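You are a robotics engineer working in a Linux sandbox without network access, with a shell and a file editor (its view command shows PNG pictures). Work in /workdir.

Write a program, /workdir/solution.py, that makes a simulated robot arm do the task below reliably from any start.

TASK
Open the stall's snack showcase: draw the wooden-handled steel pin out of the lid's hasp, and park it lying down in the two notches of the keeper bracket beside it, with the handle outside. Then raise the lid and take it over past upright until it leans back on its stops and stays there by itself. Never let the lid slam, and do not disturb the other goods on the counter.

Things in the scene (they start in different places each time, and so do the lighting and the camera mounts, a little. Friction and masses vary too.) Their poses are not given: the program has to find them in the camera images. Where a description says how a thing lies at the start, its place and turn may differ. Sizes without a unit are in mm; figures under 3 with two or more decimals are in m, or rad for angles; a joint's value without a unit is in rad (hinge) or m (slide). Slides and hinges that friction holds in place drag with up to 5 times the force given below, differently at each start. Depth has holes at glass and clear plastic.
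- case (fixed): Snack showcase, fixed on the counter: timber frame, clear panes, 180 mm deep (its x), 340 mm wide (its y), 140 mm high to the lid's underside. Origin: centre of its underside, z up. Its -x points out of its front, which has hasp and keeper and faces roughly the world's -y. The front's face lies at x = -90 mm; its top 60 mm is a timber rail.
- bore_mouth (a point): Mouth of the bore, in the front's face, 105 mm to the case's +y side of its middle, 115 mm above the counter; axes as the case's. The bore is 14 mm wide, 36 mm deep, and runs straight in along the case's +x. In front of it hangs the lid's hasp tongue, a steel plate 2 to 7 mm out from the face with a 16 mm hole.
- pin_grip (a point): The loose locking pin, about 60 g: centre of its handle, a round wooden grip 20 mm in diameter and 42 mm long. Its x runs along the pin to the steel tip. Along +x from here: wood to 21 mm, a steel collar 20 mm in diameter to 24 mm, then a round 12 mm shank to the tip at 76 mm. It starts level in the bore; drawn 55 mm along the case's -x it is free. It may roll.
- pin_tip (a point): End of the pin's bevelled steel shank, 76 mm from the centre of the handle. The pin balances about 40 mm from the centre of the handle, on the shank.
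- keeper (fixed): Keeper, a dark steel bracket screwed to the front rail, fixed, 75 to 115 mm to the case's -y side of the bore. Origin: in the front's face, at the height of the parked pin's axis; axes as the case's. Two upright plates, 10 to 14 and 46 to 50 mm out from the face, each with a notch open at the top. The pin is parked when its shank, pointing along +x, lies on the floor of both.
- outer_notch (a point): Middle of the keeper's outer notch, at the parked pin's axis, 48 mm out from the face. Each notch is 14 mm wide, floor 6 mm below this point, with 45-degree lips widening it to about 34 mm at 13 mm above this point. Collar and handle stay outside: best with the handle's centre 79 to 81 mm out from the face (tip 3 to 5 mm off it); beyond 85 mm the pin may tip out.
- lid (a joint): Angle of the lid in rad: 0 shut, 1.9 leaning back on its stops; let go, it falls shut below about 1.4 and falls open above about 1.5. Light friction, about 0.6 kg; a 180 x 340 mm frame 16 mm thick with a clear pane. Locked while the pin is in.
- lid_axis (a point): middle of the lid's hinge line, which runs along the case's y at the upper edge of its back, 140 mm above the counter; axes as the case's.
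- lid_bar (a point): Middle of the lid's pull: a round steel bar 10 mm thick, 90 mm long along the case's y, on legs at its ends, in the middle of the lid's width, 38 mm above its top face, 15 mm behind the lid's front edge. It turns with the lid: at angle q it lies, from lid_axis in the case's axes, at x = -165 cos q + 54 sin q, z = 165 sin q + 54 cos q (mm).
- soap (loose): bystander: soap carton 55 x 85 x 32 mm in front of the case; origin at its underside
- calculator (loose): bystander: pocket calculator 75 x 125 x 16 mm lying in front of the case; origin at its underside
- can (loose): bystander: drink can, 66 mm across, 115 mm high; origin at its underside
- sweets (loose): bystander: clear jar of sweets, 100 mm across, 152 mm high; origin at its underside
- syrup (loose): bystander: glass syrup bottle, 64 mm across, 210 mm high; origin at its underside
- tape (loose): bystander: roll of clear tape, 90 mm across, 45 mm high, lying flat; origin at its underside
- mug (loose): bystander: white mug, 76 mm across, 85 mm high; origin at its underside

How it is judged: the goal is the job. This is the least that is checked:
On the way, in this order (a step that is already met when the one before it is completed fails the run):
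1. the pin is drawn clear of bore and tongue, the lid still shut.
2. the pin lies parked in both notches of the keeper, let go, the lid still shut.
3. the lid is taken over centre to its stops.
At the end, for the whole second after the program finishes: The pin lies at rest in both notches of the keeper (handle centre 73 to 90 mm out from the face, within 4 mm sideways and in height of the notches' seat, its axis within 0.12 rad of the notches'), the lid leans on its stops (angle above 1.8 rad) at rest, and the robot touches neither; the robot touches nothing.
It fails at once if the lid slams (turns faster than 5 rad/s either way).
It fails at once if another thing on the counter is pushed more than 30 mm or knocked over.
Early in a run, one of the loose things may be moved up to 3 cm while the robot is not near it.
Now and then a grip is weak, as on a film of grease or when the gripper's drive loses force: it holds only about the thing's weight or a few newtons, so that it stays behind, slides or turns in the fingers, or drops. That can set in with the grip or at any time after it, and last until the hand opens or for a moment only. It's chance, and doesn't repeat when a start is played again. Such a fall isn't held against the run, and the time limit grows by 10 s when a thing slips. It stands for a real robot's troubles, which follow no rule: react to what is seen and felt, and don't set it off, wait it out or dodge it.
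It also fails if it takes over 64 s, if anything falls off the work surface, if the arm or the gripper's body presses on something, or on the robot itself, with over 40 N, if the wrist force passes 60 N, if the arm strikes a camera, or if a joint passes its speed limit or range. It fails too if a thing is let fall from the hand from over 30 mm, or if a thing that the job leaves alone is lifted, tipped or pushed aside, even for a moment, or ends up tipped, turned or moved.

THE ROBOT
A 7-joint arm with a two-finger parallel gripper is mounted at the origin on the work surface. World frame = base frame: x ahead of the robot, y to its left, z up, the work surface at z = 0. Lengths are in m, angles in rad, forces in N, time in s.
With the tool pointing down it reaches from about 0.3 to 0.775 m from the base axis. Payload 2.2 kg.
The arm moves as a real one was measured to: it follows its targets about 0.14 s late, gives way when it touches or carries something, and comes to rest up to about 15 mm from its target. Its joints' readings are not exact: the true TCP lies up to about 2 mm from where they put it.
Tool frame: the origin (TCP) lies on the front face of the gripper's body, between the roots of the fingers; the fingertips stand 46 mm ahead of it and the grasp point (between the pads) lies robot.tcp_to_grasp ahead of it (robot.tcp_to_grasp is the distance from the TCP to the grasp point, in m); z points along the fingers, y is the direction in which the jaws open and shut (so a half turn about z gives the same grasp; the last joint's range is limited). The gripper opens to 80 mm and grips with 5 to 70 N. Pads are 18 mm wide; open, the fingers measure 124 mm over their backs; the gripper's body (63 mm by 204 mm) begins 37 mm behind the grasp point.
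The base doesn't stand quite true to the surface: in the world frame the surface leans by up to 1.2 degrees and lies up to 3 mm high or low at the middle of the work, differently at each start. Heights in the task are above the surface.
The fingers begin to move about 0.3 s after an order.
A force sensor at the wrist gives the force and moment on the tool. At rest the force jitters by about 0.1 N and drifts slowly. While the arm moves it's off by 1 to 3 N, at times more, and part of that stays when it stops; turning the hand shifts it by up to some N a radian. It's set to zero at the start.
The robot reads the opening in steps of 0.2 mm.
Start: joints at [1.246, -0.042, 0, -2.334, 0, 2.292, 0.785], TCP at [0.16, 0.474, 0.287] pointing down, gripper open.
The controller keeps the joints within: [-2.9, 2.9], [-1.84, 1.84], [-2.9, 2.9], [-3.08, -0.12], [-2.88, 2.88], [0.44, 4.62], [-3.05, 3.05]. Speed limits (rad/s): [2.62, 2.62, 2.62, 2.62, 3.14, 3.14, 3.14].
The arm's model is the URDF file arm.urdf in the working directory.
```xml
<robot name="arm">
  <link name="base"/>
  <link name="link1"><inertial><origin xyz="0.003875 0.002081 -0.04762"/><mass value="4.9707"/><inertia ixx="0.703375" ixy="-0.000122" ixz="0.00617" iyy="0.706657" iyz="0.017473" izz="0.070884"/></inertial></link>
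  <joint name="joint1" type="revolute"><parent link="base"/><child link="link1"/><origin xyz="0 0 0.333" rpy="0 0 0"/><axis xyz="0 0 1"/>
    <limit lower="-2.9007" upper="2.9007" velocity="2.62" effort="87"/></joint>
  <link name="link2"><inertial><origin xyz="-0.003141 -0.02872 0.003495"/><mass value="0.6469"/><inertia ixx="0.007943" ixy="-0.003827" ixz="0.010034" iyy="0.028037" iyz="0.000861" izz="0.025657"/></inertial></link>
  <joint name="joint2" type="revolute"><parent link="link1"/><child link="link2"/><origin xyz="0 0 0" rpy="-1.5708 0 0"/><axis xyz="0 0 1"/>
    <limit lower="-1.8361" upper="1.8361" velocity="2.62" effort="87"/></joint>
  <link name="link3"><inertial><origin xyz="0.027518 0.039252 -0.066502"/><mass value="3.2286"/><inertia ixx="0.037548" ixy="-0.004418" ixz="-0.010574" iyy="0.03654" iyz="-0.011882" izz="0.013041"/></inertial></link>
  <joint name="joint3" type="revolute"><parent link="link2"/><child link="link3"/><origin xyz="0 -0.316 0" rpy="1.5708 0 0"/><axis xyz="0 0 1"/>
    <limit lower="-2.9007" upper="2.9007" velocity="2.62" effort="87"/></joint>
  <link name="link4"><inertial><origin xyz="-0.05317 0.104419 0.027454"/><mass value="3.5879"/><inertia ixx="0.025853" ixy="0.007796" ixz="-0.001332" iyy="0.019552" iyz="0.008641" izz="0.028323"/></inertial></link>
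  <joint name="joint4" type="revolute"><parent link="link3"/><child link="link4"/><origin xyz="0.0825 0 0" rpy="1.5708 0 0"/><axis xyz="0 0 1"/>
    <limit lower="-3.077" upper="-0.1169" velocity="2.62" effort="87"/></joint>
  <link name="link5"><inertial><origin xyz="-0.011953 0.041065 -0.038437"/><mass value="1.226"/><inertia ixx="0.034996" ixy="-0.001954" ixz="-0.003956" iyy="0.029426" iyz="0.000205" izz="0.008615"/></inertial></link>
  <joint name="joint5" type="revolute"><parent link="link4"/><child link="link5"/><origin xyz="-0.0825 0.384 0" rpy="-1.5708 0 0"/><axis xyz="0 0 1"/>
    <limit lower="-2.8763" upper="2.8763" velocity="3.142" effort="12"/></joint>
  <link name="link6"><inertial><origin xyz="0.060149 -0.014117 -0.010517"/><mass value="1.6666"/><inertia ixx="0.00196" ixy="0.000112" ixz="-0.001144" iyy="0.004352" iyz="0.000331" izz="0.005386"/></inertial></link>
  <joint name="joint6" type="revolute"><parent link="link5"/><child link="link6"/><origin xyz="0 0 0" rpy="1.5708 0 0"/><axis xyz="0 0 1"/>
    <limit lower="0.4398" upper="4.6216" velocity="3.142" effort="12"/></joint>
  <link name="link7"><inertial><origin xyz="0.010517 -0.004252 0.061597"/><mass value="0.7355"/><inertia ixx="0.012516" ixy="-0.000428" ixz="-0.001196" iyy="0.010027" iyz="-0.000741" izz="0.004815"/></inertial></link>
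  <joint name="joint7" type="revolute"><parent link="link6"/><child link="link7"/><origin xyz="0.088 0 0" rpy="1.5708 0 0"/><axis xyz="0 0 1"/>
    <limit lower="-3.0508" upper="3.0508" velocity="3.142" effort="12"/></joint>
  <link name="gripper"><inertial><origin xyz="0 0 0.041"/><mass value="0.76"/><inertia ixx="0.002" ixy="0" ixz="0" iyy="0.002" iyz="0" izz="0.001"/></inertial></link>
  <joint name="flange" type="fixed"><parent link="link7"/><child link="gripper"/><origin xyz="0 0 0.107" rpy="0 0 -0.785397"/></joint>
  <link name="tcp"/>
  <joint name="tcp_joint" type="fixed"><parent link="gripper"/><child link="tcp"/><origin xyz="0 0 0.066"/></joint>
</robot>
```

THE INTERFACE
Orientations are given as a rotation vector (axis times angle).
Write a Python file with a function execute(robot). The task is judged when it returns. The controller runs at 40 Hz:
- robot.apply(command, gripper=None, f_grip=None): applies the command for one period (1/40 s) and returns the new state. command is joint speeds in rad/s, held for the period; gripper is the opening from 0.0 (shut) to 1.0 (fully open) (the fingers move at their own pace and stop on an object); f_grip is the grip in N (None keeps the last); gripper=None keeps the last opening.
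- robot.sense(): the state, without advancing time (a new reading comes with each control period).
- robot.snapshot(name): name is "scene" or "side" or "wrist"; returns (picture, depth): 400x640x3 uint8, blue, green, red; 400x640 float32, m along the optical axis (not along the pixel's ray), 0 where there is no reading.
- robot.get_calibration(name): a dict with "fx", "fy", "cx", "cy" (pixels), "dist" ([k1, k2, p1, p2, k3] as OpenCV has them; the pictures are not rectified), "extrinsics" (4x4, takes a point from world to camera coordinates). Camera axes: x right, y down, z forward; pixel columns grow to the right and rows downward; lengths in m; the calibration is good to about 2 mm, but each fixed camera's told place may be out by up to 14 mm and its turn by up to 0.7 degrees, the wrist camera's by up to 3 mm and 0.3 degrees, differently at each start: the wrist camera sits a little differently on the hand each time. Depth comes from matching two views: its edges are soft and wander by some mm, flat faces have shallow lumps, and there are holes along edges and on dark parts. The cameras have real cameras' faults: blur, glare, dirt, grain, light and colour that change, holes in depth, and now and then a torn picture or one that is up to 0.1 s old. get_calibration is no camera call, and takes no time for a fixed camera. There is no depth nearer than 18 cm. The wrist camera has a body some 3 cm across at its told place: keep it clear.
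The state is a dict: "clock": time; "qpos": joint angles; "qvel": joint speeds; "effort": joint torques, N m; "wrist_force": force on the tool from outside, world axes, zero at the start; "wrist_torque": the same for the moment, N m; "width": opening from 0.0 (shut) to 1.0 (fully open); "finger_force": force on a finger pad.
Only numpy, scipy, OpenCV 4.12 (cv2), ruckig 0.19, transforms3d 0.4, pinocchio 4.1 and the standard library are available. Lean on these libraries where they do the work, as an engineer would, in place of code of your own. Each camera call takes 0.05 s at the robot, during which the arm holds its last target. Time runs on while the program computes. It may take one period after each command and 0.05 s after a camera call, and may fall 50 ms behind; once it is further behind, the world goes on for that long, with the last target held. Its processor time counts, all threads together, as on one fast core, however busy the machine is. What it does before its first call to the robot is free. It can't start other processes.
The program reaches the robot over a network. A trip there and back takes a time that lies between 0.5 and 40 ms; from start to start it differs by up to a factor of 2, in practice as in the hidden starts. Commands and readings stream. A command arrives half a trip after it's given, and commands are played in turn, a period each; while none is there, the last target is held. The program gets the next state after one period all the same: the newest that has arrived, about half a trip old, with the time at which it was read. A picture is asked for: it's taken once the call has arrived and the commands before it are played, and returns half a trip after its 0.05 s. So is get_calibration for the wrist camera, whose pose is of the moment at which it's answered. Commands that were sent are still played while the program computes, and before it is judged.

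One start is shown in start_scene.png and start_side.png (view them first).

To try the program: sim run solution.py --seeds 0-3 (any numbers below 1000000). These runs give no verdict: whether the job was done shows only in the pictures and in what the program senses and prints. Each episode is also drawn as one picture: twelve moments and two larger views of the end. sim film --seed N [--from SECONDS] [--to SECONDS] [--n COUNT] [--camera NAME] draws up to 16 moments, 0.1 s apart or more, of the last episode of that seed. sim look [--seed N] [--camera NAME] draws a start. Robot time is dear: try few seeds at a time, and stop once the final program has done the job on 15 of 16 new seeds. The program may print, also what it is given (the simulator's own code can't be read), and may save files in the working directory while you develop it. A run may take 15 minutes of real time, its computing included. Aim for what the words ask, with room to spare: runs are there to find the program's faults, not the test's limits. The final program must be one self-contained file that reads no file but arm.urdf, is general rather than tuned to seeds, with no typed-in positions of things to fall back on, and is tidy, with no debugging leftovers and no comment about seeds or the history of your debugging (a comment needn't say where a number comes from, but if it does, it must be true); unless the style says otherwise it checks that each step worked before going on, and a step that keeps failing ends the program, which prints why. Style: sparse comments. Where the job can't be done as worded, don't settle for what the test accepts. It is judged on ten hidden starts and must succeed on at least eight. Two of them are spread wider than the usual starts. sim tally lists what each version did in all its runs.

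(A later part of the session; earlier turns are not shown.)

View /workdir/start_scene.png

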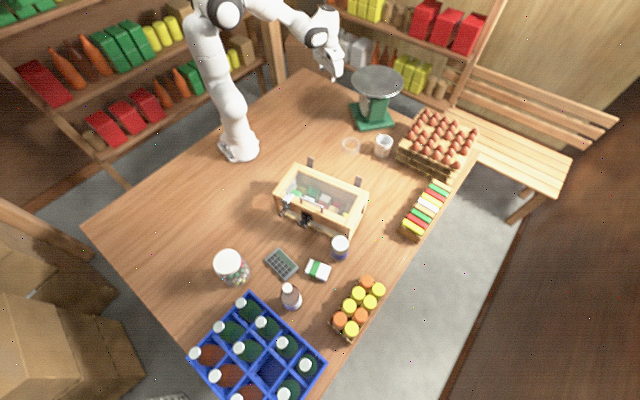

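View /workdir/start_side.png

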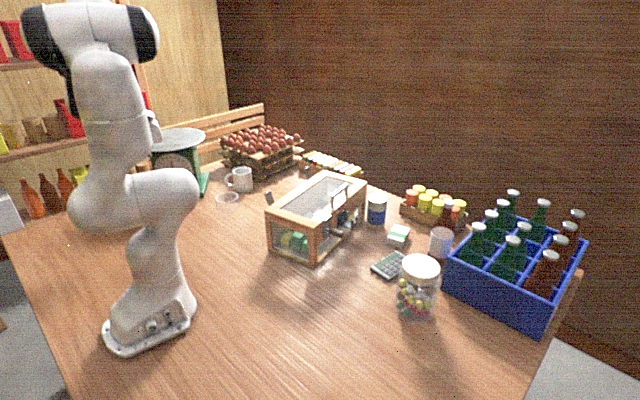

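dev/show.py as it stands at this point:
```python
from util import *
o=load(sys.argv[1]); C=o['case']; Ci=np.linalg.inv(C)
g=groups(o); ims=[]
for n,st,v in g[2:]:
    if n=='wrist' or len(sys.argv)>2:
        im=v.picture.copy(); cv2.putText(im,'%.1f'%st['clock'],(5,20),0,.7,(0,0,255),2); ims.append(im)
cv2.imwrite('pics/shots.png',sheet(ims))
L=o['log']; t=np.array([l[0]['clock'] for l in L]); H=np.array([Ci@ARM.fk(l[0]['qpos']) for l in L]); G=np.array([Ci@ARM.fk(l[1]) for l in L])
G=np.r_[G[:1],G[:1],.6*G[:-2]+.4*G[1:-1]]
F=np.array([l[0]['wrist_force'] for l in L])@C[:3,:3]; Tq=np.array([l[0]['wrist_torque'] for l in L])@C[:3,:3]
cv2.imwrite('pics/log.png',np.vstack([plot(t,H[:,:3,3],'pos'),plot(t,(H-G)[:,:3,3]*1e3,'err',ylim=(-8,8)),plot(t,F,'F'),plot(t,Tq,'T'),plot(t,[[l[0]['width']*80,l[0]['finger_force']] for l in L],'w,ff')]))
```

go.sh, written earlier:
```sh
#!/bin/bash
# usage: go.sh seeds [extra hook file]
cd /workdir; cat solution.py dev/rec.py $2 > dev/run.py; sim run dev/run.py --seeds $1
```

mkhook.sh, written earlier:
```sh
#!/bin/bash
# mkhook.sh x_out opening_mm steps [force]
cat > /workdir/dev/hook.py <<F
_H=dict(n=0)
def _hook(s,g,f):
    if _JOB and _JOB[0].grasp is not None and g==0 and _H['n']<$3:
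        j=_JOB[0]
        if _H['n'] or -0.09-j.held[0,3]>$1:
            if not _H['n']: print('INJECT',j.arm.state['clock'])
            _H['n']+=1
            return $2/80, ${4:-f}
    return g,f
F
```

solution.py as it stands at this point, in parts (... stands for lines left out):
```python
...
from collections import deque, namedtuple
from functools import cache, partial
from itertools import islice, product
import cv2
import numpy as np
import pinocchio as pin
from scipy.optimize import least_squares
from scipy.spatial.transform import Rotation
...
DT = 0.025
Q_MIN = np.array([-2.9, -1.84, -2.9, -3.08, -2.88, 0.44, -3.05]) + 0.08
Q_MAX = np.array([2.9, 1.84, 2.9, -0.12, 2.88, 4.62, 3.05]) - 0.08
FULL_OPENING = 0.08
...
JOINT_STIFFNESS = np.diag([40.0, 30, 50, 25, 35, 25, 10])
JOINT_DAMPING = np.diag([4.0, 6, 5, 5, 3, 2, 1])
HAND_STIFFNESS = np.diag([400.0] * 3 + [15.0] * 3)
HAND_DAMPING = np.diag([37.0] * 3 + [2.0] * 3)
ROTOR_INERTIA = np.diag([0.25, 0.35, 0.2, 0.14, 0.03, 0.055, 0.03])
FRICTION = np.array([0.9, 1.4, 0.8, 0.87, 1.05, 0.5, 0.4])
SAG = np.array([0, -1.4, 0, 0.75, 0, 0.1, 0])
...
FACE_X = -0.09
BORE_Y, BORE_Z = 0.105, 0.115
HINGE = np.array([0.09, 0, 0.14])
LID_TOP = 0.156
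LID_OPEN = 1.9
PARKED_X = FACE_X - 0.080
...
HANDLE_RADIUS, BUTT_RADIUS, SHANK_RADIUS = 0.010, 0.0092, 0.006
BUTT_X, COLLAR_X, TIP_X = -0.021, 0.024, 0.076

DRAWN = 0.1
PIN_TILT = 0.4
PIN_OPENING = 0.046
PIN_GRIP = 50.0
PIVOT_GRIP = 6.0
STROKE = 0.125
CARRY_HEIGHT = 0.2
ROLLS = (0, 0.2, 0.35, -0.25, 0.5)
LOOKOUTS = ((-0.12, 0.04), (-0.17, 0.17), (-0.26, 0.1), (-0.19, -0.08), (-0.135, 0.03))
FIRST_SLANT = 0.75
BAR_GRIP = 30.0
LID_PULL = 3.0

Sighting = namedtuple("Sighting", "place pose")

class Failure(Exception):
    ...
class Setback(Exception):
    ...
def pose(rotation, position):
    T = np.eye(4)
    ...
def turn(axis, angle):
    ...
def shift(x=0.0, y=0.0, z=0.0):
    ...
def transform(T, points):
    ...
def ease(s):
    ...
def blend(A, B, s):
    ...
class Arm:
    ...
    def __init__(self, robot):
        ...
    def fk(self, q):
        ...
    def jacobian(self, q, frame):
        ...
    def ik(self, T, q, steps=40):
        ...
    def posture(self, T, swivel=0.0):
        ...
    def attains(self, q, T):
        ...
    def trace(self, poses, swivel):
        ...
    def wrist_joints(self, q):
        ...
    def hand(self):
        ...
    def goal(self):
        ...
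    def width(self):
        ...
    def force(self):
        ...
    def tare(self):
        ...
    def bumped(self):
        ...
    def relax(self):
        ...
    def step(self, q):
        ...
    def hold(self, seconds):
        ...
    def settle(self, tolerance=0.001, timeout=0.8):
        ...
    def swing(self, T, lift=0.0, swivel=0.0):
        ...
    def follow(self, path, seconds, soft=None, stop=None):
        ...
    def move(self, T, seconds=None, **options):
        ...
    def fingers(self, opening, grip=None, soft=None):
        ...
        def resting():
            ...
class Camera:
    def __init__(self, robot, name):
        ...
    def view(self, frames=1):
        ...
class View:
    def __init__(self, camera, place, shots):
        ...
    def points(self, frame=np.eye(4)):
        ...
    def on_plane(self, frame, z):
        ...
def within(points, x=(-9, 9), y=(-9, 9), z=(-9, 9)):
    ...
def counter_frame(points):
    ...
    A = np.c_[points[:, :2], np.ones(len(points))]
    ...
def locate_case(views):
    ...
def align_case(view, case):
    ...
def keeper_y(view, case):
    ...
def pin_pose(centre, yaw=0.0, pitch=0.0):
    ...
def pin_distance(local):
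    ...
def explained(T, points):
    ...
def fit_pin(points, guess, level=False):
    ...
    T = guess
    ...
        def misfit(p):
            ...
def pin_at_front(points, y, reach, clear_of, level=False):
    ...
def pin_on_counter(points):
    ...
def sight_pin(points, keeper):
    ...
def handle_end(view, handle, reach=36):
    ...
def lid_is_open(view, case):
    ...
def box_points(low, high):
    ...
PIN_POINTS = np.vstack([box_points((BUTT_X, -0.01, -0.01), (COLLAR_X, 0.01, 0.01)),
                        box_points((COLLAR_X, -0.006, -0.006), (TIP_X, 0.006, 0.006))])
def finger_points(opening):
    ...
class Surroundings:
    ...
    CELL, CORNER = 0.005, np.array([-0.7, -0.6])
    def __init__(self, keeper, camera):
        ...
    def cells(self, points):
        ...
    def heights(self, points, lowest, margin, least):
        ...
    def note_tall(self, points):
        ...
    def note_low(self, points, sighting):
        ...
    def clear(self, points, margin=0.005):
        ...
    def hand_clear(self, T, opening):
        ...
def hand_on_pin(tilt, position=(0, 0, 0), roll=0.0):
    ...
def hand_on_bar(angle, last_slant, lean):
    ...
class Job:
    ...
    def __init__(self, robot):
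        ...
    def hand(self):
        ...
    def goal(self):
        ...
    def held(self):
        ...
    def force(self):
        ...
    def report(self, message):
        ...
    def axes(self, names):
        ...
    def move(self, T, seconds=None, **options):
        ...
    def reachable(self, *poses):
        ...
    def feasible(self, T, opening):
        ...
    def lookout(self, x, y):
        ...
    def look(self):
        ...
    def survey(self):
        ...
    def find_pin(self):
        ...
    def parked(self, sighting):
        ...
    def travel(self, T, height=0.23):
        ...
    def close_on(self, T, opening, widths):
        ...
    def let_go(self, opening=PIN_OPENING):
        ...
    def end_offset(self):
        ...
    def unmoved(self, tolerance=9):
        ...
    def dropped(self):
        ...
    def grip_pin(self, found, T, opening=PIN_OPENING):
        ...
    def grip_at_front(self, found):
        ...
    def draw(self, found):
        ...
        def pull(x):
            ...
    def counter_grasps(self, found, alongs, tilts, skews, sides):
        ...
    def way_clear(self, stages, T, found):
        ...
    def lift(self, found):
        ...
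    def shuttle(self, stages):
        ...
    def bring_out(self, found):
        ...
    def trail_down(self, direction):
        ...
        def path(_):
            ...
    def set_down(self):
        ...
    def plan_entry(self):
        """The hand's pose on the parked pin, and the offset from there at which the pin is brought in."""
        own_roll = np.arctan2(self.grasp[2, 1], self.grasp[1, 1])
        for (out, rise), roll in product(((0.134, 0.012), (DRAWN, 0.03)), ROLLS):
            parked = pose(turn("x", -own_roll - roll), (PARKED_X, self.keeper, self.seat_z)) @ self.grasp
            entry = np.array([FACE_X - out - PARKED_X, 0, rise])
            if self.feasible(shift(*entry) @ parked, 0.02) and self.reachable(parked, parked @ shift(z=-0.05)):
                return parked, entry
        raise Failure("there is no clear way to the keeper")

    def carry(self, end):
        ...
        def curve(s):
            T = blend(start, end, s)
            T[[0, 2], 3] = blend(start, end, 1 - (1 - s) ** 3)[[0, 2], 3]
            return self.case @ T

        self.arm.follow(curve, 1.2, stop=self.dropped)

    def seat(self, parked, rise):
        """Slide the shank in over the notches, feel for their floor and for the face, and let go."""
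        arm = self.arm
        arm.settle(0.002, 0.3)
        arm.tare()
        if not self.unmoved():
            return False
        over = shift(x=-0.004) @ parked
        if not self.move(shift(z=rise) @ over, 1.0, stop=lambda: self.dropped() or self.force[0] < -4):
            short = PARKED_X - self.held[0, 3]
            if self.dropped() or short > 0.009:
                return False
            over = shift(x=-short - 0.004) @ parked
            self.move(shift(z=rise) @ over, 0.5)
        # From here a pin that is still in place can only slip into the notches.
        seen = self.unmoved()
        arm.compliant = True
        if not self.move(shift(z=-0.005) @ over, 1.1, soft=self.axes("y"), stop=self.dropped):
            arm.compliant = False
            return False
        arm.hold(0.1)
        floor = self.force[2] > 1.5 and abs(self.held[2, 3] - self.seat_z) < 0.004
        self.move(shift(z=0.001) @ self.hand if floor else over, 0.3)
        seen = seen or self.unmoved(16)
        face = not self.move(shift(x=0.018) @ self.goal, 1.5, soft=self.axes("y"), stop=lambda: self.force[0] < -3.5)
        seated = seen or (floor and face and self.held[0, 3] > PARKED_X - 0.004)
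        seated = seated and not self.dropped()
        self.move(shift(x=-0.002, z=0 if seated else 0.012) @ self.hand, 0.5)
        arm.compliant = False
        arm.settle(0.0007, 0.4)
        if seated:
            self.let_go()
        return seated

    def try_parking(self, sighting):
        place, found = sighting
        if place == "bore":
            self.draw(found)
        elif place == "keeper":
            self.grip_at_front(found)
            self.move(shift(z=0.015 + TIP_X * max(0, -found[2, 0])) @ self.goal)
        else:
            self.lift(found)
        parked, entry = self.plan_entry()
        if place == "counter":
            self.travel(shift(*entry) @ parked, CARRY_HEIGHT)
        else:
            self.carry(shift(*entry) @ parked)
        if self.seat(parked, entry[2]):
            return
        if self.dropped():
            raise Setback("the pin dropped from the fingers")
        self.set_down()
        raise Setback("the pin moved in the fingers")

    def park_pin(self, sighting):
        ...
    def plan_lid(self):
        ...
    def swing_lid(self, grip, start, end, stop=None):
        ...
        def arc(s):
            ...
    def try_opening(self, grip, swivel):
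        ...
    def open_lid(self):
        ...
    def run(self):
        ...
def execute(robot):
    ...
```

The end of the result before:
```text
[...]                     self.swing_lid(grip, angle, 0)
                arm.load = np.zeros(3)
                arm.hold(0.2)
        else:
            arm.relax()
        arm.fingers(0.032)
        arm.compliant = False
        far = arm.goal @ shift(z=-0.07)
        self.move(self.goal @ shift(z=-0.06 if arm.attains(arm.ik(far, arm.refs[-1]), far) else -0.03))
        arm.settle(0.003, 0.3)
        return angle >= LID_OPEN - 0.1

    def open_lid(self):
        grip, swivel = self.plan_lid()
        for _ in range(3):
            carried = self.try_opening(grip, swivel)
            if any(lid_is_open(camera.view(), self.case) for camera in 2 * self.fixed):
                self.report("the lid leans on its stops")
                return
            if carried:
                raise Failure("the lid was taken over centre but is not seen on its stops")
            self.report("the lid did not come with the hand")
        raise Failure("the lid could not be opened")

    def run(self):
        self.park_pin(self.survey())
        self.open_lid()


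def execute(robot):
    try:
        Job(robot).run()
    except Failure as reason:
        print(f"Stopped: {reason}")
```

```bash
cd /workdir && cp solution.py dev/solution_v25.py && python3 - <<'EOF'
s=open('solution.py').read()
a=s.index('    def seat(self, parked, rise):')
b=s.index('    def try_parking(self, sighting):')
new='''    def slide_in(self, parked, rise):
        """Bring the tip in above the inner notch; returns the pose to lower the hand to, or None."""
        over = shift(x=-0.004) @ parked
        # A tip that droops a little meets the inner plate; higher up only the face can stop it.
        for height in (rise, HIGH_ENTRY):
            self.arm.settle(0.002, 0.3)
            self.arm.tare()
            if not self.unmoved():
                return None
            if self.move(shift(z=height) @ over, 1.0, stop=lambda: self.dropped() or self.force[0] < -4):
                return over
            short = PARKED_X - self.held[0, 3]
            back = shift(x=-short) @ over
            self.move(shift(z=height) @ back, 0.4)
            self.move(shift(z=HIGH_ENTRY) @ back, 0.5)
        return back if short < 0.009 else None

    def seat(self, over):
        """Feel for the notches' floor and for the face, and let go if the pin is in."""
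        arm = self.arm
        # From here a pin that is still in place can only slip into the notches.
        seen = self.unmoved()
        arm.compliant = True
        if not self.move(shift(z=-0.005) @ over, 1.1, soft=self.axes("y"), stop=self.dropped):
            arm.compliant = False
            return False
        arm.hold(0.1)
        floor = self.force[2] > 1.5 and abs(self.held[2, 3] - self.seat_z) < 0.004
        self.move(shift(z=0.001) @ self.hand if floor else over, 0.3)
        seen = seen or self.unmoved(16)
        contact = min(0, self.force[0]) - 3.5
        face = not self.move(shift(x=0.018) @ self.goal, 1.5, soft=self.axes("y"), stop=lambda: self.force[0] < contact)
        felt = floor and face and self.held[0, 3] > PARKED_X - 0.004
        seated = (seen or felt) and self.hand[0, 3] > over[0, 3] - 0.002 and not self.dropped()
        self.move(shift(x=-0.002, z=0 if seated else 0.012) @ self.hand, 0.5)
        arm.compliant = False
        arm.settle(0.0007, 0.4)
        if seated:
            self.let_go()
        return seated

'''
s=s[:a]+new+s[b:]
s=s.replace('''        if self.seat(parked, entry[2]):
            return
''','''        over = self.slide_in(parked, entry[2])
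        if over is not None and self.seat(over):
            return
''')
s=s.replace('''CARRY_HEIGHT = 0.2
''','''CARRY_HEIGHT = 0.2
LOW_ENTRY, HIGH_ENTRY = 0.012, 0.03
''')
s=s.replace("product(((0.134, 0.012), (DRAWN, 0.03)), ROLLS)","product(((0.134, LOW_ENTRY), (DRAWN, HIGH_ENTRY)), ROLLS)")
open('solution.py','w').write(s)
EOF
cat dev/go.sh; cat dev/mkhook.sh; cat dev/hook1.py; cat dev/rec.py; grep -n "seat" dev/dry.py
```

```text
#!/bin/bash
# usage: go.sh seeds [extra hook file]
cd /workdir; cat solution.py dev/rec.py $2 > dev/run.py; sim run dev/run.py --seeds $1
#!/bin/bash
# mkhook.sh x_out opening_mm steps [force]
cat > /workdir/dev/hook.py <<F
_H=dict(n=0)
def _hook(s,g,f):
    if _JOB and _JOB[0].grasp is not None and g==0 and _H['n']<$3:
        j=_JOB[0]
        if _H['n'] or -0.09-j.held[0,3]>$1:
            if not _H['n']: print('INJECT',j.arm.state['clock'])
            _H['n']+=1
            return $2/80, ${4:-f}
    return g,f
F
_m=Job.move
def _mv(j,T,seconds=None,**k):
    r=_m(j,T,seconds,**k)
    if j.grasp is not None: print('%.1f'%j.arm.state['clock'],r,j.held[:3,3],j.held[:3,0],j.force.round(1),j.arm.state['finger_force'])
    return r
Job.move=_mv
_e=Job.end_offset
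def _eo(j):
    r=_e(j); print('   ',r); return r
Job.end_offset=_eo
_f=Job.find_pin
def _fp(j):
    s=_f(j); print(s.place,s.pose[:3,3],j.keeper,j.seat_z,j.case); raise Failure('test over')
Job.find_pin=_fp

import pickle as _pk, time as _tm, traceback as _tb
_execute=execute
class _Rec:
    def __init__(s,r): s.r=r; s.log=[]; s.shots=[]; s.tcp_to_grasp=r.tcp_to_grasp; s.cal={}
    def sense(s): return s.r.sense()
    def apply(s,c,g=None,f=None):
        g,f=_hook(s,g,f)
        st=s.r.apply(c,g,f); s.log.append((st,_JOB[0].arm.refs[-1] if _JOB else None,g,f)); return st
    def snapshot(s,n):
        im,d=s.r.snapshot(n); s.shots.append(dict(name=n,im=im,d=d,st=s.r.sense(),cal=None)); return im,d
    def get_calibration(s,n):
        c=s.r.get_calibration(n)
        for x in s.shots:
            if x['name']==n and x['cal'] is None: x['cal']=c
        return c
def _hook(s,g,f): return g,f
_JOB=[]
_init=Job.__init__
def _i(s,r): _init(s,r); _JOB.append(s)
Job.__init__=_i
def execute(robot):
    np.set_printoptions(precision=4,suppress=True)
    r=_Rec(robot)
    try: _execute(r)
    except Exception: print(_tb.format_exc())
    j=_JOB[0]; name='data/r_%d.pkl'%(_tm.time()*1000%1e9); print(name,'t=%.1f'%robot.sense()['clock'])
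    _pk.dump(dict(log=r.log,shots=r.shots,case=j.case,keeper=j.keeper),open(name,'wb'))
10:    x,y,yaw,k,slip=a; r=Ideal(); j=S.Job.__new__(S.Job); r.job=j; j.arm=S.Arm(r); j.case=C=S.pose(S.turn('z',np.pi/2+yaw),(x,y,0)); j.keeper=k; j.seat_z=.1135
```

```bash
cd /workdir && cat dev/dry.py | head -40; dev/mkhook.sh 0.11 19.9 4; cat dev/hook.py dev/hook1.py > dev/hook2.py; cat >> dev/hook2.py <<'EOF'
_u=Job.unmoved
Job.unmoved=lambda j,tolerance=9:_u(j,max(tolerance,18))
EOF
dev/go.sh 215,216 dev/hook2.py 2>&1 | tail -90
```

```text
from util import *
from multiprocessing import Pool
class Ideal:
    tcp_to_grasp=.0374
    def __init__(s): s.q=np.array([1.246,-.042,0,-2.334,0,2.292,.785]); s.t=0; s.w=1; s.obj=.019; s.Q=[]; s.job=None
    def sense(s): return dict(clock=s.t,qpos=s.q.copy(),qvel=np.zeros(7),wrist_force=np.zeros(3),width=s.w,finger_force=50.)
    def apply(s,c,g,f):
        s.q=s.job.arm.refs[-2]; s.t+=.025; s.w=max(g,s.obj/.08); s.Q.append((s.q,s.w*.08,s.obj)); return s.sense()
def one(a):
    x,y,yaw,k,slip=a; r=Ideal(); j=S.Job.__new__(S.Job); r.job=j; j.arm=S.Arm(r); j.case=C=S.pose(S.turn('z',np.pi/2+yaw),(x,y,0)); j.keeper=k; j.seat_z=.1135
    j.around=S.Surroundings(k,np.array([.0666,-.0246,-.0845])); j.end_offset=lambda:(np.zeros(2),.7)
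    try:
        j.arm.swing(C@j.lookout(-.12,.04),.07)
        j.try_parking(S.Sighting('bore',S.shift(-.123,.105,.1135))) if not slip else None
        if slip:
            j.draw(S.shift(-.123,.105,.1135)); p,e=j.plan_entry(); j.carry(S.shift(*e)@p); j.set_down(); sx,sy=j.search_from
            v=j.lookout(sx,sy); j.travel(v if v is not None else j.lookout(-.12,.04)); j.try_parking(S.Sighting('counter',S.pin_pose((sx-.04,sy,.0115),slip-1,.08)))
        j.travel(j.lookout(-.12,.04)); r.obj=.0093; g=j.plan_lid(); j.try_opening(*g)
    except (S.Failure,S.Setback) as e: return a,'FAIL %s t=%.1f'%(e,r.t)
    Q=np.array([q for q,w,o in r.Q]); Ci=np.linalg.inv(C); hit=[]
    for i,(q,w,o) in enumerate(r.Q[::3]):
        T=Ci@ARM.fk(q)
        if not j.around.clear(S.transform(T,j.around.body),.004): hit.append(round(i*.075,1))
    v=(abs(np.diff(Q,axis=0))/.025).max()
    return a,('HIT %s'%hit[:3] if hit else 'ok')+' v=%.2f t=%.1f'%(v,r.t)
if __name__=='__main__':
    rng=np.random.default_rng(1)
    for name,sc,n,slip in (('usual',1,40,0),('x1.5',1.5,150,0),('slip',1.3,60,1)):
        A=[(*np.round(np.array([.58,.025,0])+rng.uniform(-1,1,3)*np.array([.055,.105,.3])*sc,3),round(rng.uniform(-.01,.03),3),slip*rng.choice([1,1+np.pi])) for i in range(n)]
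        R=Pool(4).map(one,A); ok=[m for a,m in R if m[:2]=='ok']; print(name,len(ok),'/',n,max(m[3:9] for m in ok),max(m[-4:] for m in ok))
        for a,m in R:
            if m[:2]!='ok': print('  ',np.array(a),m)
seed 215: ran (20.25 s, 0.38 s of it while the program computed)
  peaks (forces smoothed over 0.04 s; joint_speed as a share of its limit): {'wrist_N': 6.64, 'joint_speed': 0.47}
  printed:
        (array([2, 2]), 0.744782358796251)
        (array([2, 2]), 0.7572630981795847)
        (array([2, 2]), 0.7557244867877354)
    7.2 True [-0.1392  0.1049  0.1136] [ 1.     -0.0018  0.0015] [0.5 0.5 0.4] 49.9984735250473
        (array([2, 2]), 0.7280861324249113)
    8.3 True [-0.19    0.1047  0.1134] [ 1.     -0.0002  0.    ] [-0.3  0.2 -0.4] 49.99858293682337
    INJECT 8.7
        (array([ 3, 11]), 0.6324071859489624)
    10.8 True [-0.1752 -0.0067  0.1254] [ 1.      0.0003 -0.0004] [ 0.  -0.4 -0.1] 49.99989850446582
        (array([ 4, 11]), 0.7169470821839545)
    12.0 True [-0.1749 -0.0074  0.1179] [ 1.     -0.0006  0.0005] [-1.8  0.8  6.2] 50.00377284362912
    12.4 True [-0.175  -0.0076  0.1179] [ 1.     -0.0007  0.0002] [-1.5  0.4  6. ] 50.00205438584089
    13.1 False [-0.1742 -0.0078  0.1191] [ 1.     -0.0028 -0.0022] [-5.2  0.7  5.2] 50.00046897679567
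    13.6 True [-0.1748 -0.0077  0.1207] [ 1.     -0.0045 -0.002 ] [-0.2  0.1  1.4] 49.99971957877278
    15.6 True [-0.1953 -0.0074  0.1641] [ 1.     -0.0011 -0.0016] [ 0.1 -0.4  1.1] 0.0
    16.7 True [-0.122   0.0394  0.2857] [ 0.9231  0.0001 -0.3845] [ 0.6 -0.1  1.5] 0.0
    18.4 True [-0.1683  0.1682  0.2887] [ 0.9215  0.0011 -0.3883] [0.3 0.3 1.2] 0.0
    counter [-0.2134  0.013   0.0261] -0.007164638543082659 0.11357299320551083 [[-0.1686 -0.9856  0.0133  0.6134]
     [ 0.9857 -0.1686  0.0019  0.0598]
     [ 0.0004  0.0135  0.9999 -0.0009]
     [ 0.      0.      0.      1.    ]]
    Stopped: test over
    data/r_222162721.pkl t=18.9
seed 216: ran (20.81 s, 0.42 s of it while the program computed)
  peaks (forces smoothed over 0.04 s; joint_speed as a share of its limit): {'wrist_N': 7.31, 'joint_speed': 0.48}
  printed:
        (array([7, 0]), 0.5938688874132136)
        (array([7, 0]), 0.5914167416764622)
        (array([7, 0]), 0.5925523557212982)
    7.1 True [-0.1397  0.105   0.113 ] [ 1.     -0.0023  0.    ] [-0.2  0.1 -0.3] 49.81099281460047
        (array([6, 1]), 0.47690830372998744)
    8.2 True [-0.1896  0.105   0.1132] [ 1.     -0.0002 -0.    ] [-0.  -0.1 -0.9] 49.81483496725559
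    INJECT 8.5667
        (array([ 8, 19]), 0.26422824956576935)
        (array([ 7, 20]), 0.2517003114924503)
        (array([ 7, 20]), 0.26705278434676083)
    10.4 True [-0.22    0.0278  0.145 ] [1.     0.0002 0.0005] [-0.   0.2 -0.1] 49.999334500171244
    11.6 True [-0.2047  0.2086  0.1443] [ 1.      0.001  -0.0006] [ 0.2  0.8 -0.2] 49.998768917284906
    12.4 True [-0.1463  0.21    0.1259] [ 1.     -0.0003 -0.0003] [ 0.1  0.1 -0. ] 49.99957140767947
    17.6 True [-0.2609  0.2097  0.0637] [ 1.     -0.0008  0.0001] [-0.   0.2  0.9] 0.0
    17.6 s: the pin moved in the fingers
    18.9 True [-0.2026  0.2101  0.2857] [ 0.9238  0.0025 -0.3829] [ 0.6 -0.2  0.4] 0.0
    counter [-0.2455  0.209   0.0116] 0.028694461922161213 0.11306929842986227 [[-0.0252 -0.9997  0.0017  0.5674]
     [ 0.9997 -0.0251  0.0082  0.1434]
     [-0.0081  0.0019  1.      0.0013]
     [ 0.      0.      0.      1.    ]]
    Stopped: test over
    data/r_222164635.pkl t=19.5
seed 215 drawn, picture: /workdir/pics/film_65_215.png
seed 216 drawn, picture: /workdir/pics/film_65_216.png
2 run
```

```bash
cd /workdir && sim film --seed 215 --from 10.6 --to 15.2 --n 16 --camera wrist; python3 dev/show.py data/r_222162721.pkl; ls -t pics | head -5
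```

```text
picture: /workdir/pics/part_13_215.png
log.png
shots.png
part_13_215.png
film_65_216.png
film_65_215.png
```

View /workdir/pics/part_13_215.png

View /workdir/pics/log.png

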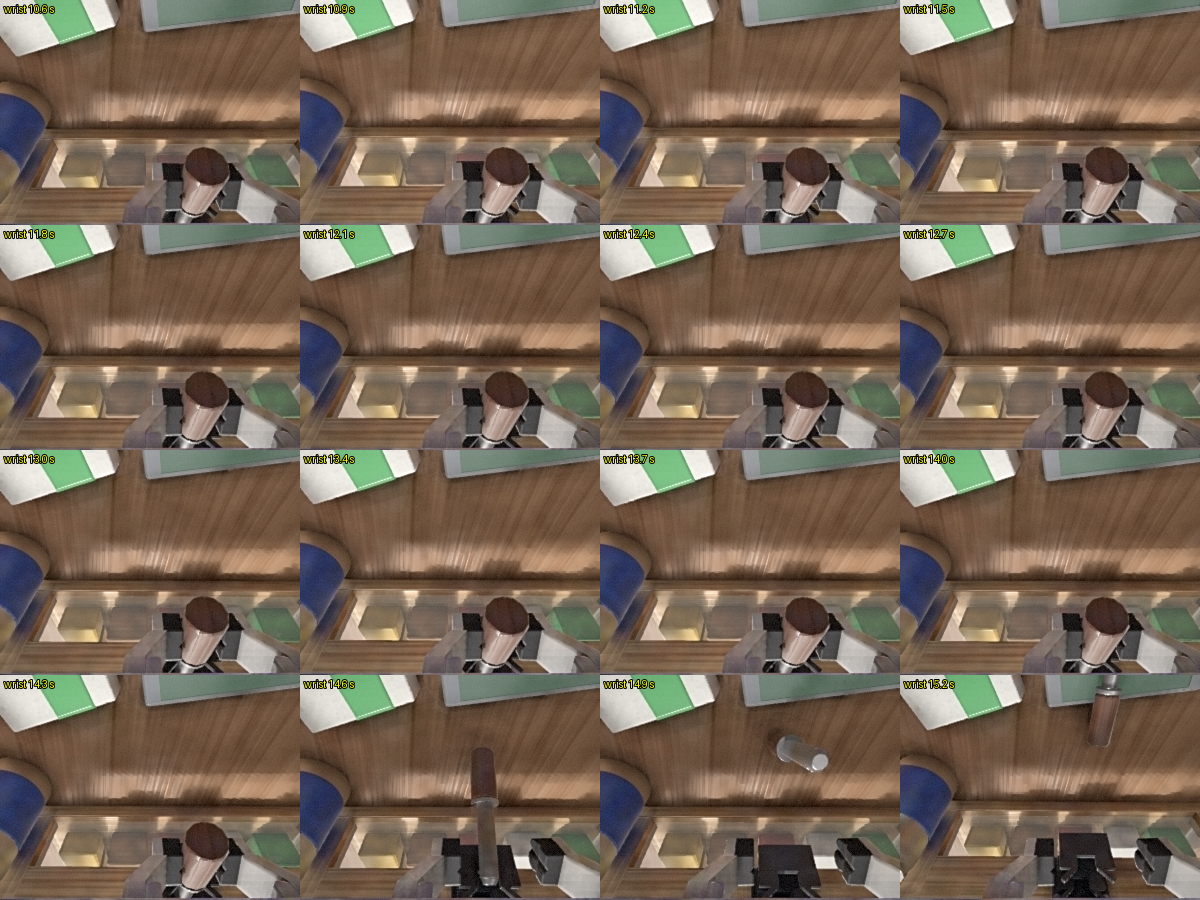

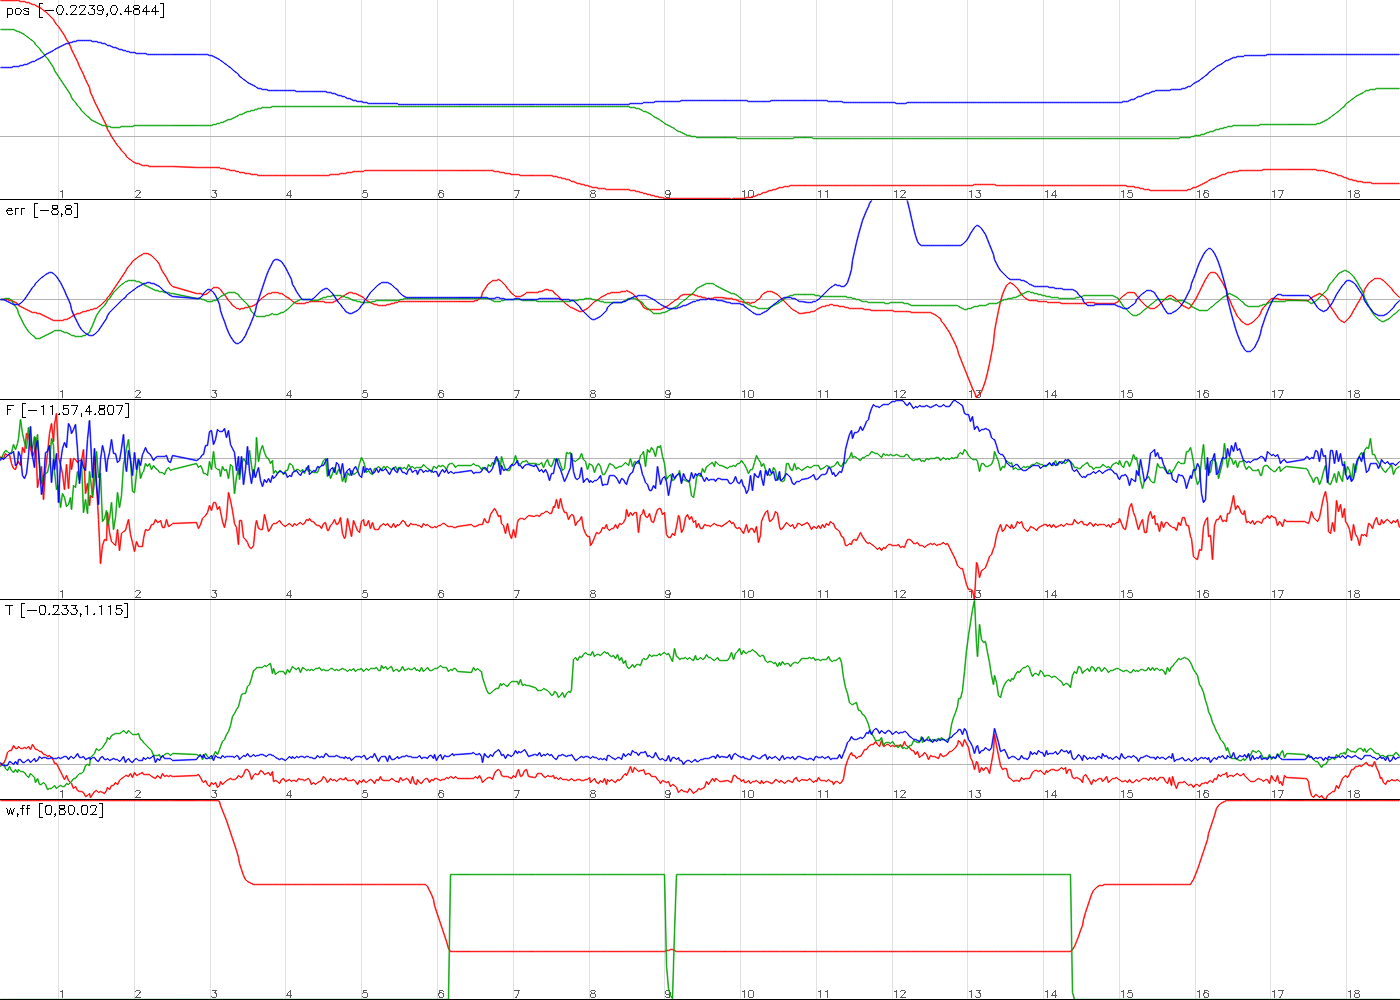

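```bash
cd /workdir && cat dev/util.py; ls -t data/r_*.pkl | wc -l; cat > dev/contacts.py <<'EOF'
from util import *
import glob,os,pickle
for f in sorted(glob.glob('/workdir/data/r_*.pkl'),key=os.path.getmtime)[-45:]:
    d=pickle.load(open(f,'rb'))
    if d['case'] is None or d['keeper'] is None: continue
    Ci=np.linalg.inv(d['case']); P=np.array([(Ci@ARM.fk(np.array(s['qpos'])))[:3,3] for s,*_ in d['log']]); g=np.array([l[2] for l in d['log']])
    m=(abs(P[:,1]-d['keeper'])<.008)&(P[:,2]<.13)&(P[:,2]>.1)&(g==0)&(P[:,0]>-.19)
    if m.sum()<20: continue
    i=np.where(m)[0]; i=i[i<i[0]+200]
    print(os.path.basename(f),'face %.1f'%(1000*(-.09-P[i,0].max())),'zmin %.1f'%(1000*P[i,2].min()),'last x %.1f z %.1f'%(1000*(-.09-P[i[-1],0]),1000*P[i[-1],2]))
EOF
cd dev && OMP_NUM_THREADS=1 python3 contacts.py
```

```text
import sys; sys.path[:0]=['dev','.']
import numpy as np, cv2, pickle, glob, time
import solution as S
from plot import *
from fake import Fake
np.set_printoptions(precision=4,suppress=True,linewidth=160)
_c={}
def cam(name,c):
    class R:
        def get_calibration(s,n): return c
    if name not in _c: _c[name]=S.Camera(R(),name)
    return _c[name]
def view(name,shots,c): return S.View(cam(name,c),np.linalg.inv(c['extrinsics']),shots)
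ARM=S.Arm(Fake())
def load(f): return pickle.load(open(f,'rb'))
def groups(o):
    g=[]
    for s in o['shots']:
        if g and g[-1][-1]['cal'] is s['cal']: g[-1].append(s)
        else: g.append([s])
    return [(x[0]['name'],x[0]['st'],view(x[0]['name'],[(s['im'],s['d']) for s in x],x[0]['cal'])) for x in g if x[0]['cal'] is not None]
def sheet(ims,n=3):
    ims=list(ims)
    while len(ims)%n: ims.append(np.zeros_like(ims[0]))
    return np.vstack([np.hstack(ims[i:i+n]) for i in range(0,len(ims),n)])
30
Traceback (most recent call last):
  File "/workdir/dev/contacts.py", line 1, in <module>
    from util import *
  File "/workdir/dev/util.py", line 3, in <module>
    import solution as S
ModuleNotFoundError: No module named 'solution'
```

```bash
cd /workdir && OMP_NUM_THREADS=1 python3 dev/contacts.py
```

```text
r_219107314.pkl face 80.7 zmin 112.1 last x 80.7 z 112.2
r_219111016.pkl face 81.0 zmin 112.0 last x 81.0 z 112.4
r_219248808.pkl face 80.2 zmin 112.4 last x 80.2 z 112.4
r_219249754.pkl face 80.6 zmin 112.9 last x 80.6 z 113.0
r_219252524.pkl face 81.7 zmin 112.7 last x 81.7 z 112.8
r_219288550.pkl face 80.4 zmin 112.4 last x 80.4 z 112.5
r_219292474.pkl face 80.4 zmin 112.4 last x 80.4 z 112.7
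r_219293554.pkl face 80.3 zmin 112.5 last x 80.3 z 112.8
r_219297998.pkl face 80.1 zmin 111.2 last x 80.1 z 111.2
r_219872622.pkl face 77.0 zmin 112.6 last x 77.7 z 112.7
r_219925985.pkl face 77.9 zmin 116.2 last x 78.9 z 116.2
r_220003657.pkl face 78.9 zmin 112.2 last x 81.3 z 112.5
r_220052285.pkl face 84.2 zmin 114.5 last x 84.9 z 115.5
r_220133228.pkl face 74.7 zmin 116.9 last x 77.3 z 117.9
r_220212448.pkl face 79.3 zmin 115.0 last x 82.6 z 116.8
r_220517109.pkl face 78.9 zmin 116.7 last x 80.2 z 117.4
r_220582613.pkl face 82.5 zmin 116.8 last x 84.6 z 117.6
r_221007083.pkl face 79.3 zmin 112.1 last x 80.7 z 112.8
r_221096020.pkl face 66.7 zmin 110.0 last x 68.5 z 126.0
r_221287861.pkl face 79.9 zmin 116.3 last x 81.3 z 117.4
r_221551385.pkl face 79.1 zmin 116.9 last x 80.5 z 118.4
r_222030683.pkl face 78.2 zmin 112.6 last x 79.7 z 114.2
r_222162721.pkl face 83.9 zmin 117.7 last x 86.4 z 120.2
```

```bash
cd /workdir && python3 - <<'EOF'
s=open('solution.py').read()
a=s.index('    def slide_in(self, parked, rise):')
b=s.index('    def try_parking(self, sighting):')
new='''    def lower(self):
        """Sink onto the notches' floor and take the load off; returns whether it was felt at its height."""
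        arm = self.arm
        level = shift(z=self.seat_z - self.held[2, 3]) @ self.hand
        self.move(shift(z=-0.005) @ level, 1.1, soft=self.axes("y"), stop=self.dropped)
        arm.hold(0.1)
        if self.force[2] > 1.5 and self.held[2, 3] > self.seat_z + 0.003:
            # The tip touched first: a light grip lets the pin turn level.
            for grip in (PIVOT_GRIP, PIN_GRIP):
                arm.grip = grip
                arm.hold(0.5)
        floor = self.force[2] > 1.5
        self.move(shift(z=0.001) @ self.hand if floor else level, 0.3)
        return floor and abs(self.held[2, 3] - self.seat_z) < 0.004

    def nudge_in(self):
        """Push on until the tip is stopped and back off; returns whether it was, and how far past parked."""
        contact = min(0, self.force[0]) - 3.5
        distance = PARKED_X + 0.014 - self.held[0, 3]
        stopped = not self.move(shift(x=distance) @ self.goal, 0.9 + 33 * distance, soft=self.axes("y"),
                                stop=lambda: self.dropped() or self.force[0] < contact)
        depth = self.held[0, 3] - PARKED_X
        self.move(shift(x=-0.002) @ self.hand, 0.5)
        return stopped, depth

    def seat(self, parked, rise):
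        """Slide the shank in over the notches, feel for their floor and for the face, and let go."""
        arm, seated = self.arm, False
        arm.settle(0.002, 0.3)
        arm.tare()
        if not self.unmoved():
            return False
        free = self.move(shift(x=-0.004, z=rise) @ parked, 1.0, stop=lambda: self.dropped() or self.force[0] < -4)
        if free:
            # From here a pin that is still in place can only slip into the notches.
            seen = self.unmoved()
            arm.compliant = True
            floor = self.lower()
            seen = seen or self.unmoved(16)
            face, depth = self.nudge_in()
            seated = (seen or floor and face) and depth > -0.002
        else:
            arm.compliant = True
            self.move(shift(x=-0.003) @ self.hand, 0.4)
        if not seated and not self.dropped():
            self.move(shift(x=-0.002, z=self.seat_z + HIGH_ENTRY - self.held[2, 3]) @ self.hand, 0.7)
            # A pin that has shifted a little catches on the inner plate; higher up only the face can stop it.
            seated = self.unmoved(16) and self.nudge_in()[1] > -0.01
            if seated:
                self.lower()
        arm.compliant = False
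        if not seated or self.dropped():
            return False
        arm.settle(0.0007, 0.4)
        self.let_go()
        return True

'''
s=s[:a]+new+s[b:]
s=s.replace('''        over = self.slide_in(parked, entry[2])
        if over is not None and self.seat(over):
            return
''','''        if self.seat(parked, entry[2]):
            return
''')
s=s.replace("LOW_ENTRY, HIGH_ENTRY = 0.012, 0.03","LOW_ENTRY, HIGH_ENTRY = 0.012, 0.026")
s=s.replace("product(((0.134, LOW_ENTRY), (DRAWN, HIGH_ENTRY)), ROLLS)","product(((0.134, 0.012), (DRAWN, 0.03)), ROLLS)").replace("LOW_ENTRY, HIGH_ENTRY = 0.012, 0.026","HIGH_ENTRY = 0.026")
open('solution.py','w').write(s)
EOF
diff dev/solution_v25.py solution.py | head -5; dev/go.sh 215,217,218 dev/hook2.py 2>&1 | grep -v "^ *\[ " | tail -110
```

```text
46a47
> HIGH_ENTRY = 0.026
950a952,976
>     def lower(self):
>         """Sink onto the notches' floor and take the load off; returns whether it was felt at its height."""
seed 215: ran (11.72 s, 0.39 s of it while the program computed)
  peaks (forces smoothed over 0.04 s; joint_speed as a share of its limit): {'wrist_N': 1.68, 'joint_speed': 0.47}
  printed:
        (array([2, 2]), 0.7598280241944503)
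        (array([2, 2]), 0.7607647071396918)
        (array([2, 2]), 0.7506076197133965)
    7.3 True [-0.1394  0.1048  0.1133] [ 1.     -0.0018  0.0009] [ 0.2  0.4 -0.2] 3.151208348572254
        (array([2, 1]), 0.7275627872526313)
    8.9 True [-0.1587  0.1049  0.1585] [1.     0.0011 0.0005] [-0.1  0.5  0.2] 0.0
    8.9 s: the pin slipped while it was drawn
    10.0 True [-0.1211  0.0408  0.2873] [ 0.9234  0.0008 -0.3839] [ 0.5 -0.4  1.6] 0.0
    bore [-0.1381  0.1056  0.1081] -0.006789718451819201 0.1135918954951815 [[-0.1685 -0.9856  0.0134  0.6134]
    Stopped: test over
    data/r_222296668.pkl t=10.4
seed 217: ran (11.27 s, 0.32 s of it while the program computed)
  peaks (forces smoothed over 0.04 s; joint_speed as a share of its limit): {'wrist_N': 1.52, 'joint_speed': 0.48}
  printed:
        (array([7, 4]), 0.5858496634880467)
        (array([7, 4]), 0.588828897204159)
        (array([8, 4]), 0.5811324974761289)
    7.3 True [-0.1394  0.1047  0.1136] [ 1.     -0.0018  0.0012] [ 0.  -0.   0.3] 49.82186425477266
        (array([7, 4]), 0.590647308514391)
    8.4 True [-0.19    0.1048  0.1131] [ 1.     -0.      0.0001] [-0.3  0.2 -0.5] 49.819393157958984
    INJECT 8.7583
        (array([ 9, 33]), 0.4496573200489904)
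        (array([ 8, 33]), 0.45659568001569656)
        (array([ 8, 33]), 0.45594063098792603)
    Stopped: there is no clear spot to lay the pin down
    data/r_222297932.pkl t=10.0
seed 218: ran (21.51 s, 0.33 s of it while the program computed)
  peaks (forces smoothed over 0.04 s; joint_speed as a share of its limit): {'wrist_N': 9.19, 'joint_speed': 0.47}
  printed:
        (array([4, 0]), 0.6188441897639406)
        (array([4, 1]), 0.6220230988314932)
        (array([4, 1]), 0.6143655157204384)
    7.2 True [-0.1395  0.1049  0.113 ] [ 1.     -0.0027  0.0007] [-0.2 -0.5  0.1] 49.74683102220297
        (array([4, 1]), 0.6090848362510369)
    8.3 True [-0.1898  0.1049  0.1127] [1.     0.0001 0.0002] [-0.1 -0.  -0.3] 49.74403392523527
    INJECT 8.7
        (array([ 5, 14]), 0.4608528948722152)
    10.2 False [-0.2127 -0.0004  0.1242] [ 1.      0.0011 -0.0085] [-4.4  0.5  1.1] 49.999582380987704
    10.6 True [-0.2143  0.0002  0.1247] [ 1.     -0.0002 -0.0099] [ 0.1 -0.2  0.2] 49.999001109972596
    11.3 True [-0.2164 -0.0001  0.1385] [ 0.9999 -0.0004 -0.0107] [ 0.2 -0.2  0.3] 49.99955754261464
        (array([ 9, 19]), 0.4907171782261987)
        (array([ 7, 17]), 0.502079561530037)
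    13.8 False [-0.1662  0.0001  0.1387] [ 0.9999 -0.0011 -0.017 ] [-3.7 -0.2  0.3] 49.99854843132198
    14.3 True [-0.1668  0.0004  0.1388] [ 0.9998 -0.0022 -0.0174] [0.1 0.  0.1] 49.99951795209199
    15.4 True [-0.1684 -0.0013  0.1203] [ 0.9999 -0.0047 -0.0166] [-2.3  0.7  9.6] 50.001443373039365
    16.8 True [-0.1685 -0.0003  0.1092] [ 0.9998 -0.0058 -0.0205] [-0.8  0.2  0.4] 49.97867189347744
    18.4 True [-0.1864  0.0004  0.1545] [ 0.9998 -0.0055 -0.0197] [-0.  -0.1  1.2] 0.0
    19.5 True [-0.1218  0.0395  0.286 ] [ 0.9232  0.0006 -0.3842] [0.8 0.3 1.4] 0.0
    keeper [-0.1669  0.0021  0.112 ] 0.0007481115822305006 0.1129978833293435 [[-0.0472 -0.9988  0.0091  0.5654]
     [-0.0096  0.0096  0.9999  0.0012]
    Stopped: test over
    data/r_222310161.pkl t=20.2
seed 215 drawn, picture: /workdir/pics/film_68_215.png
seed 217 drawn, picture: /workdir/pics/film_68_217.png
seed 218 drawn, picture: /workdir/pics/film_68_218.png
3 run
```

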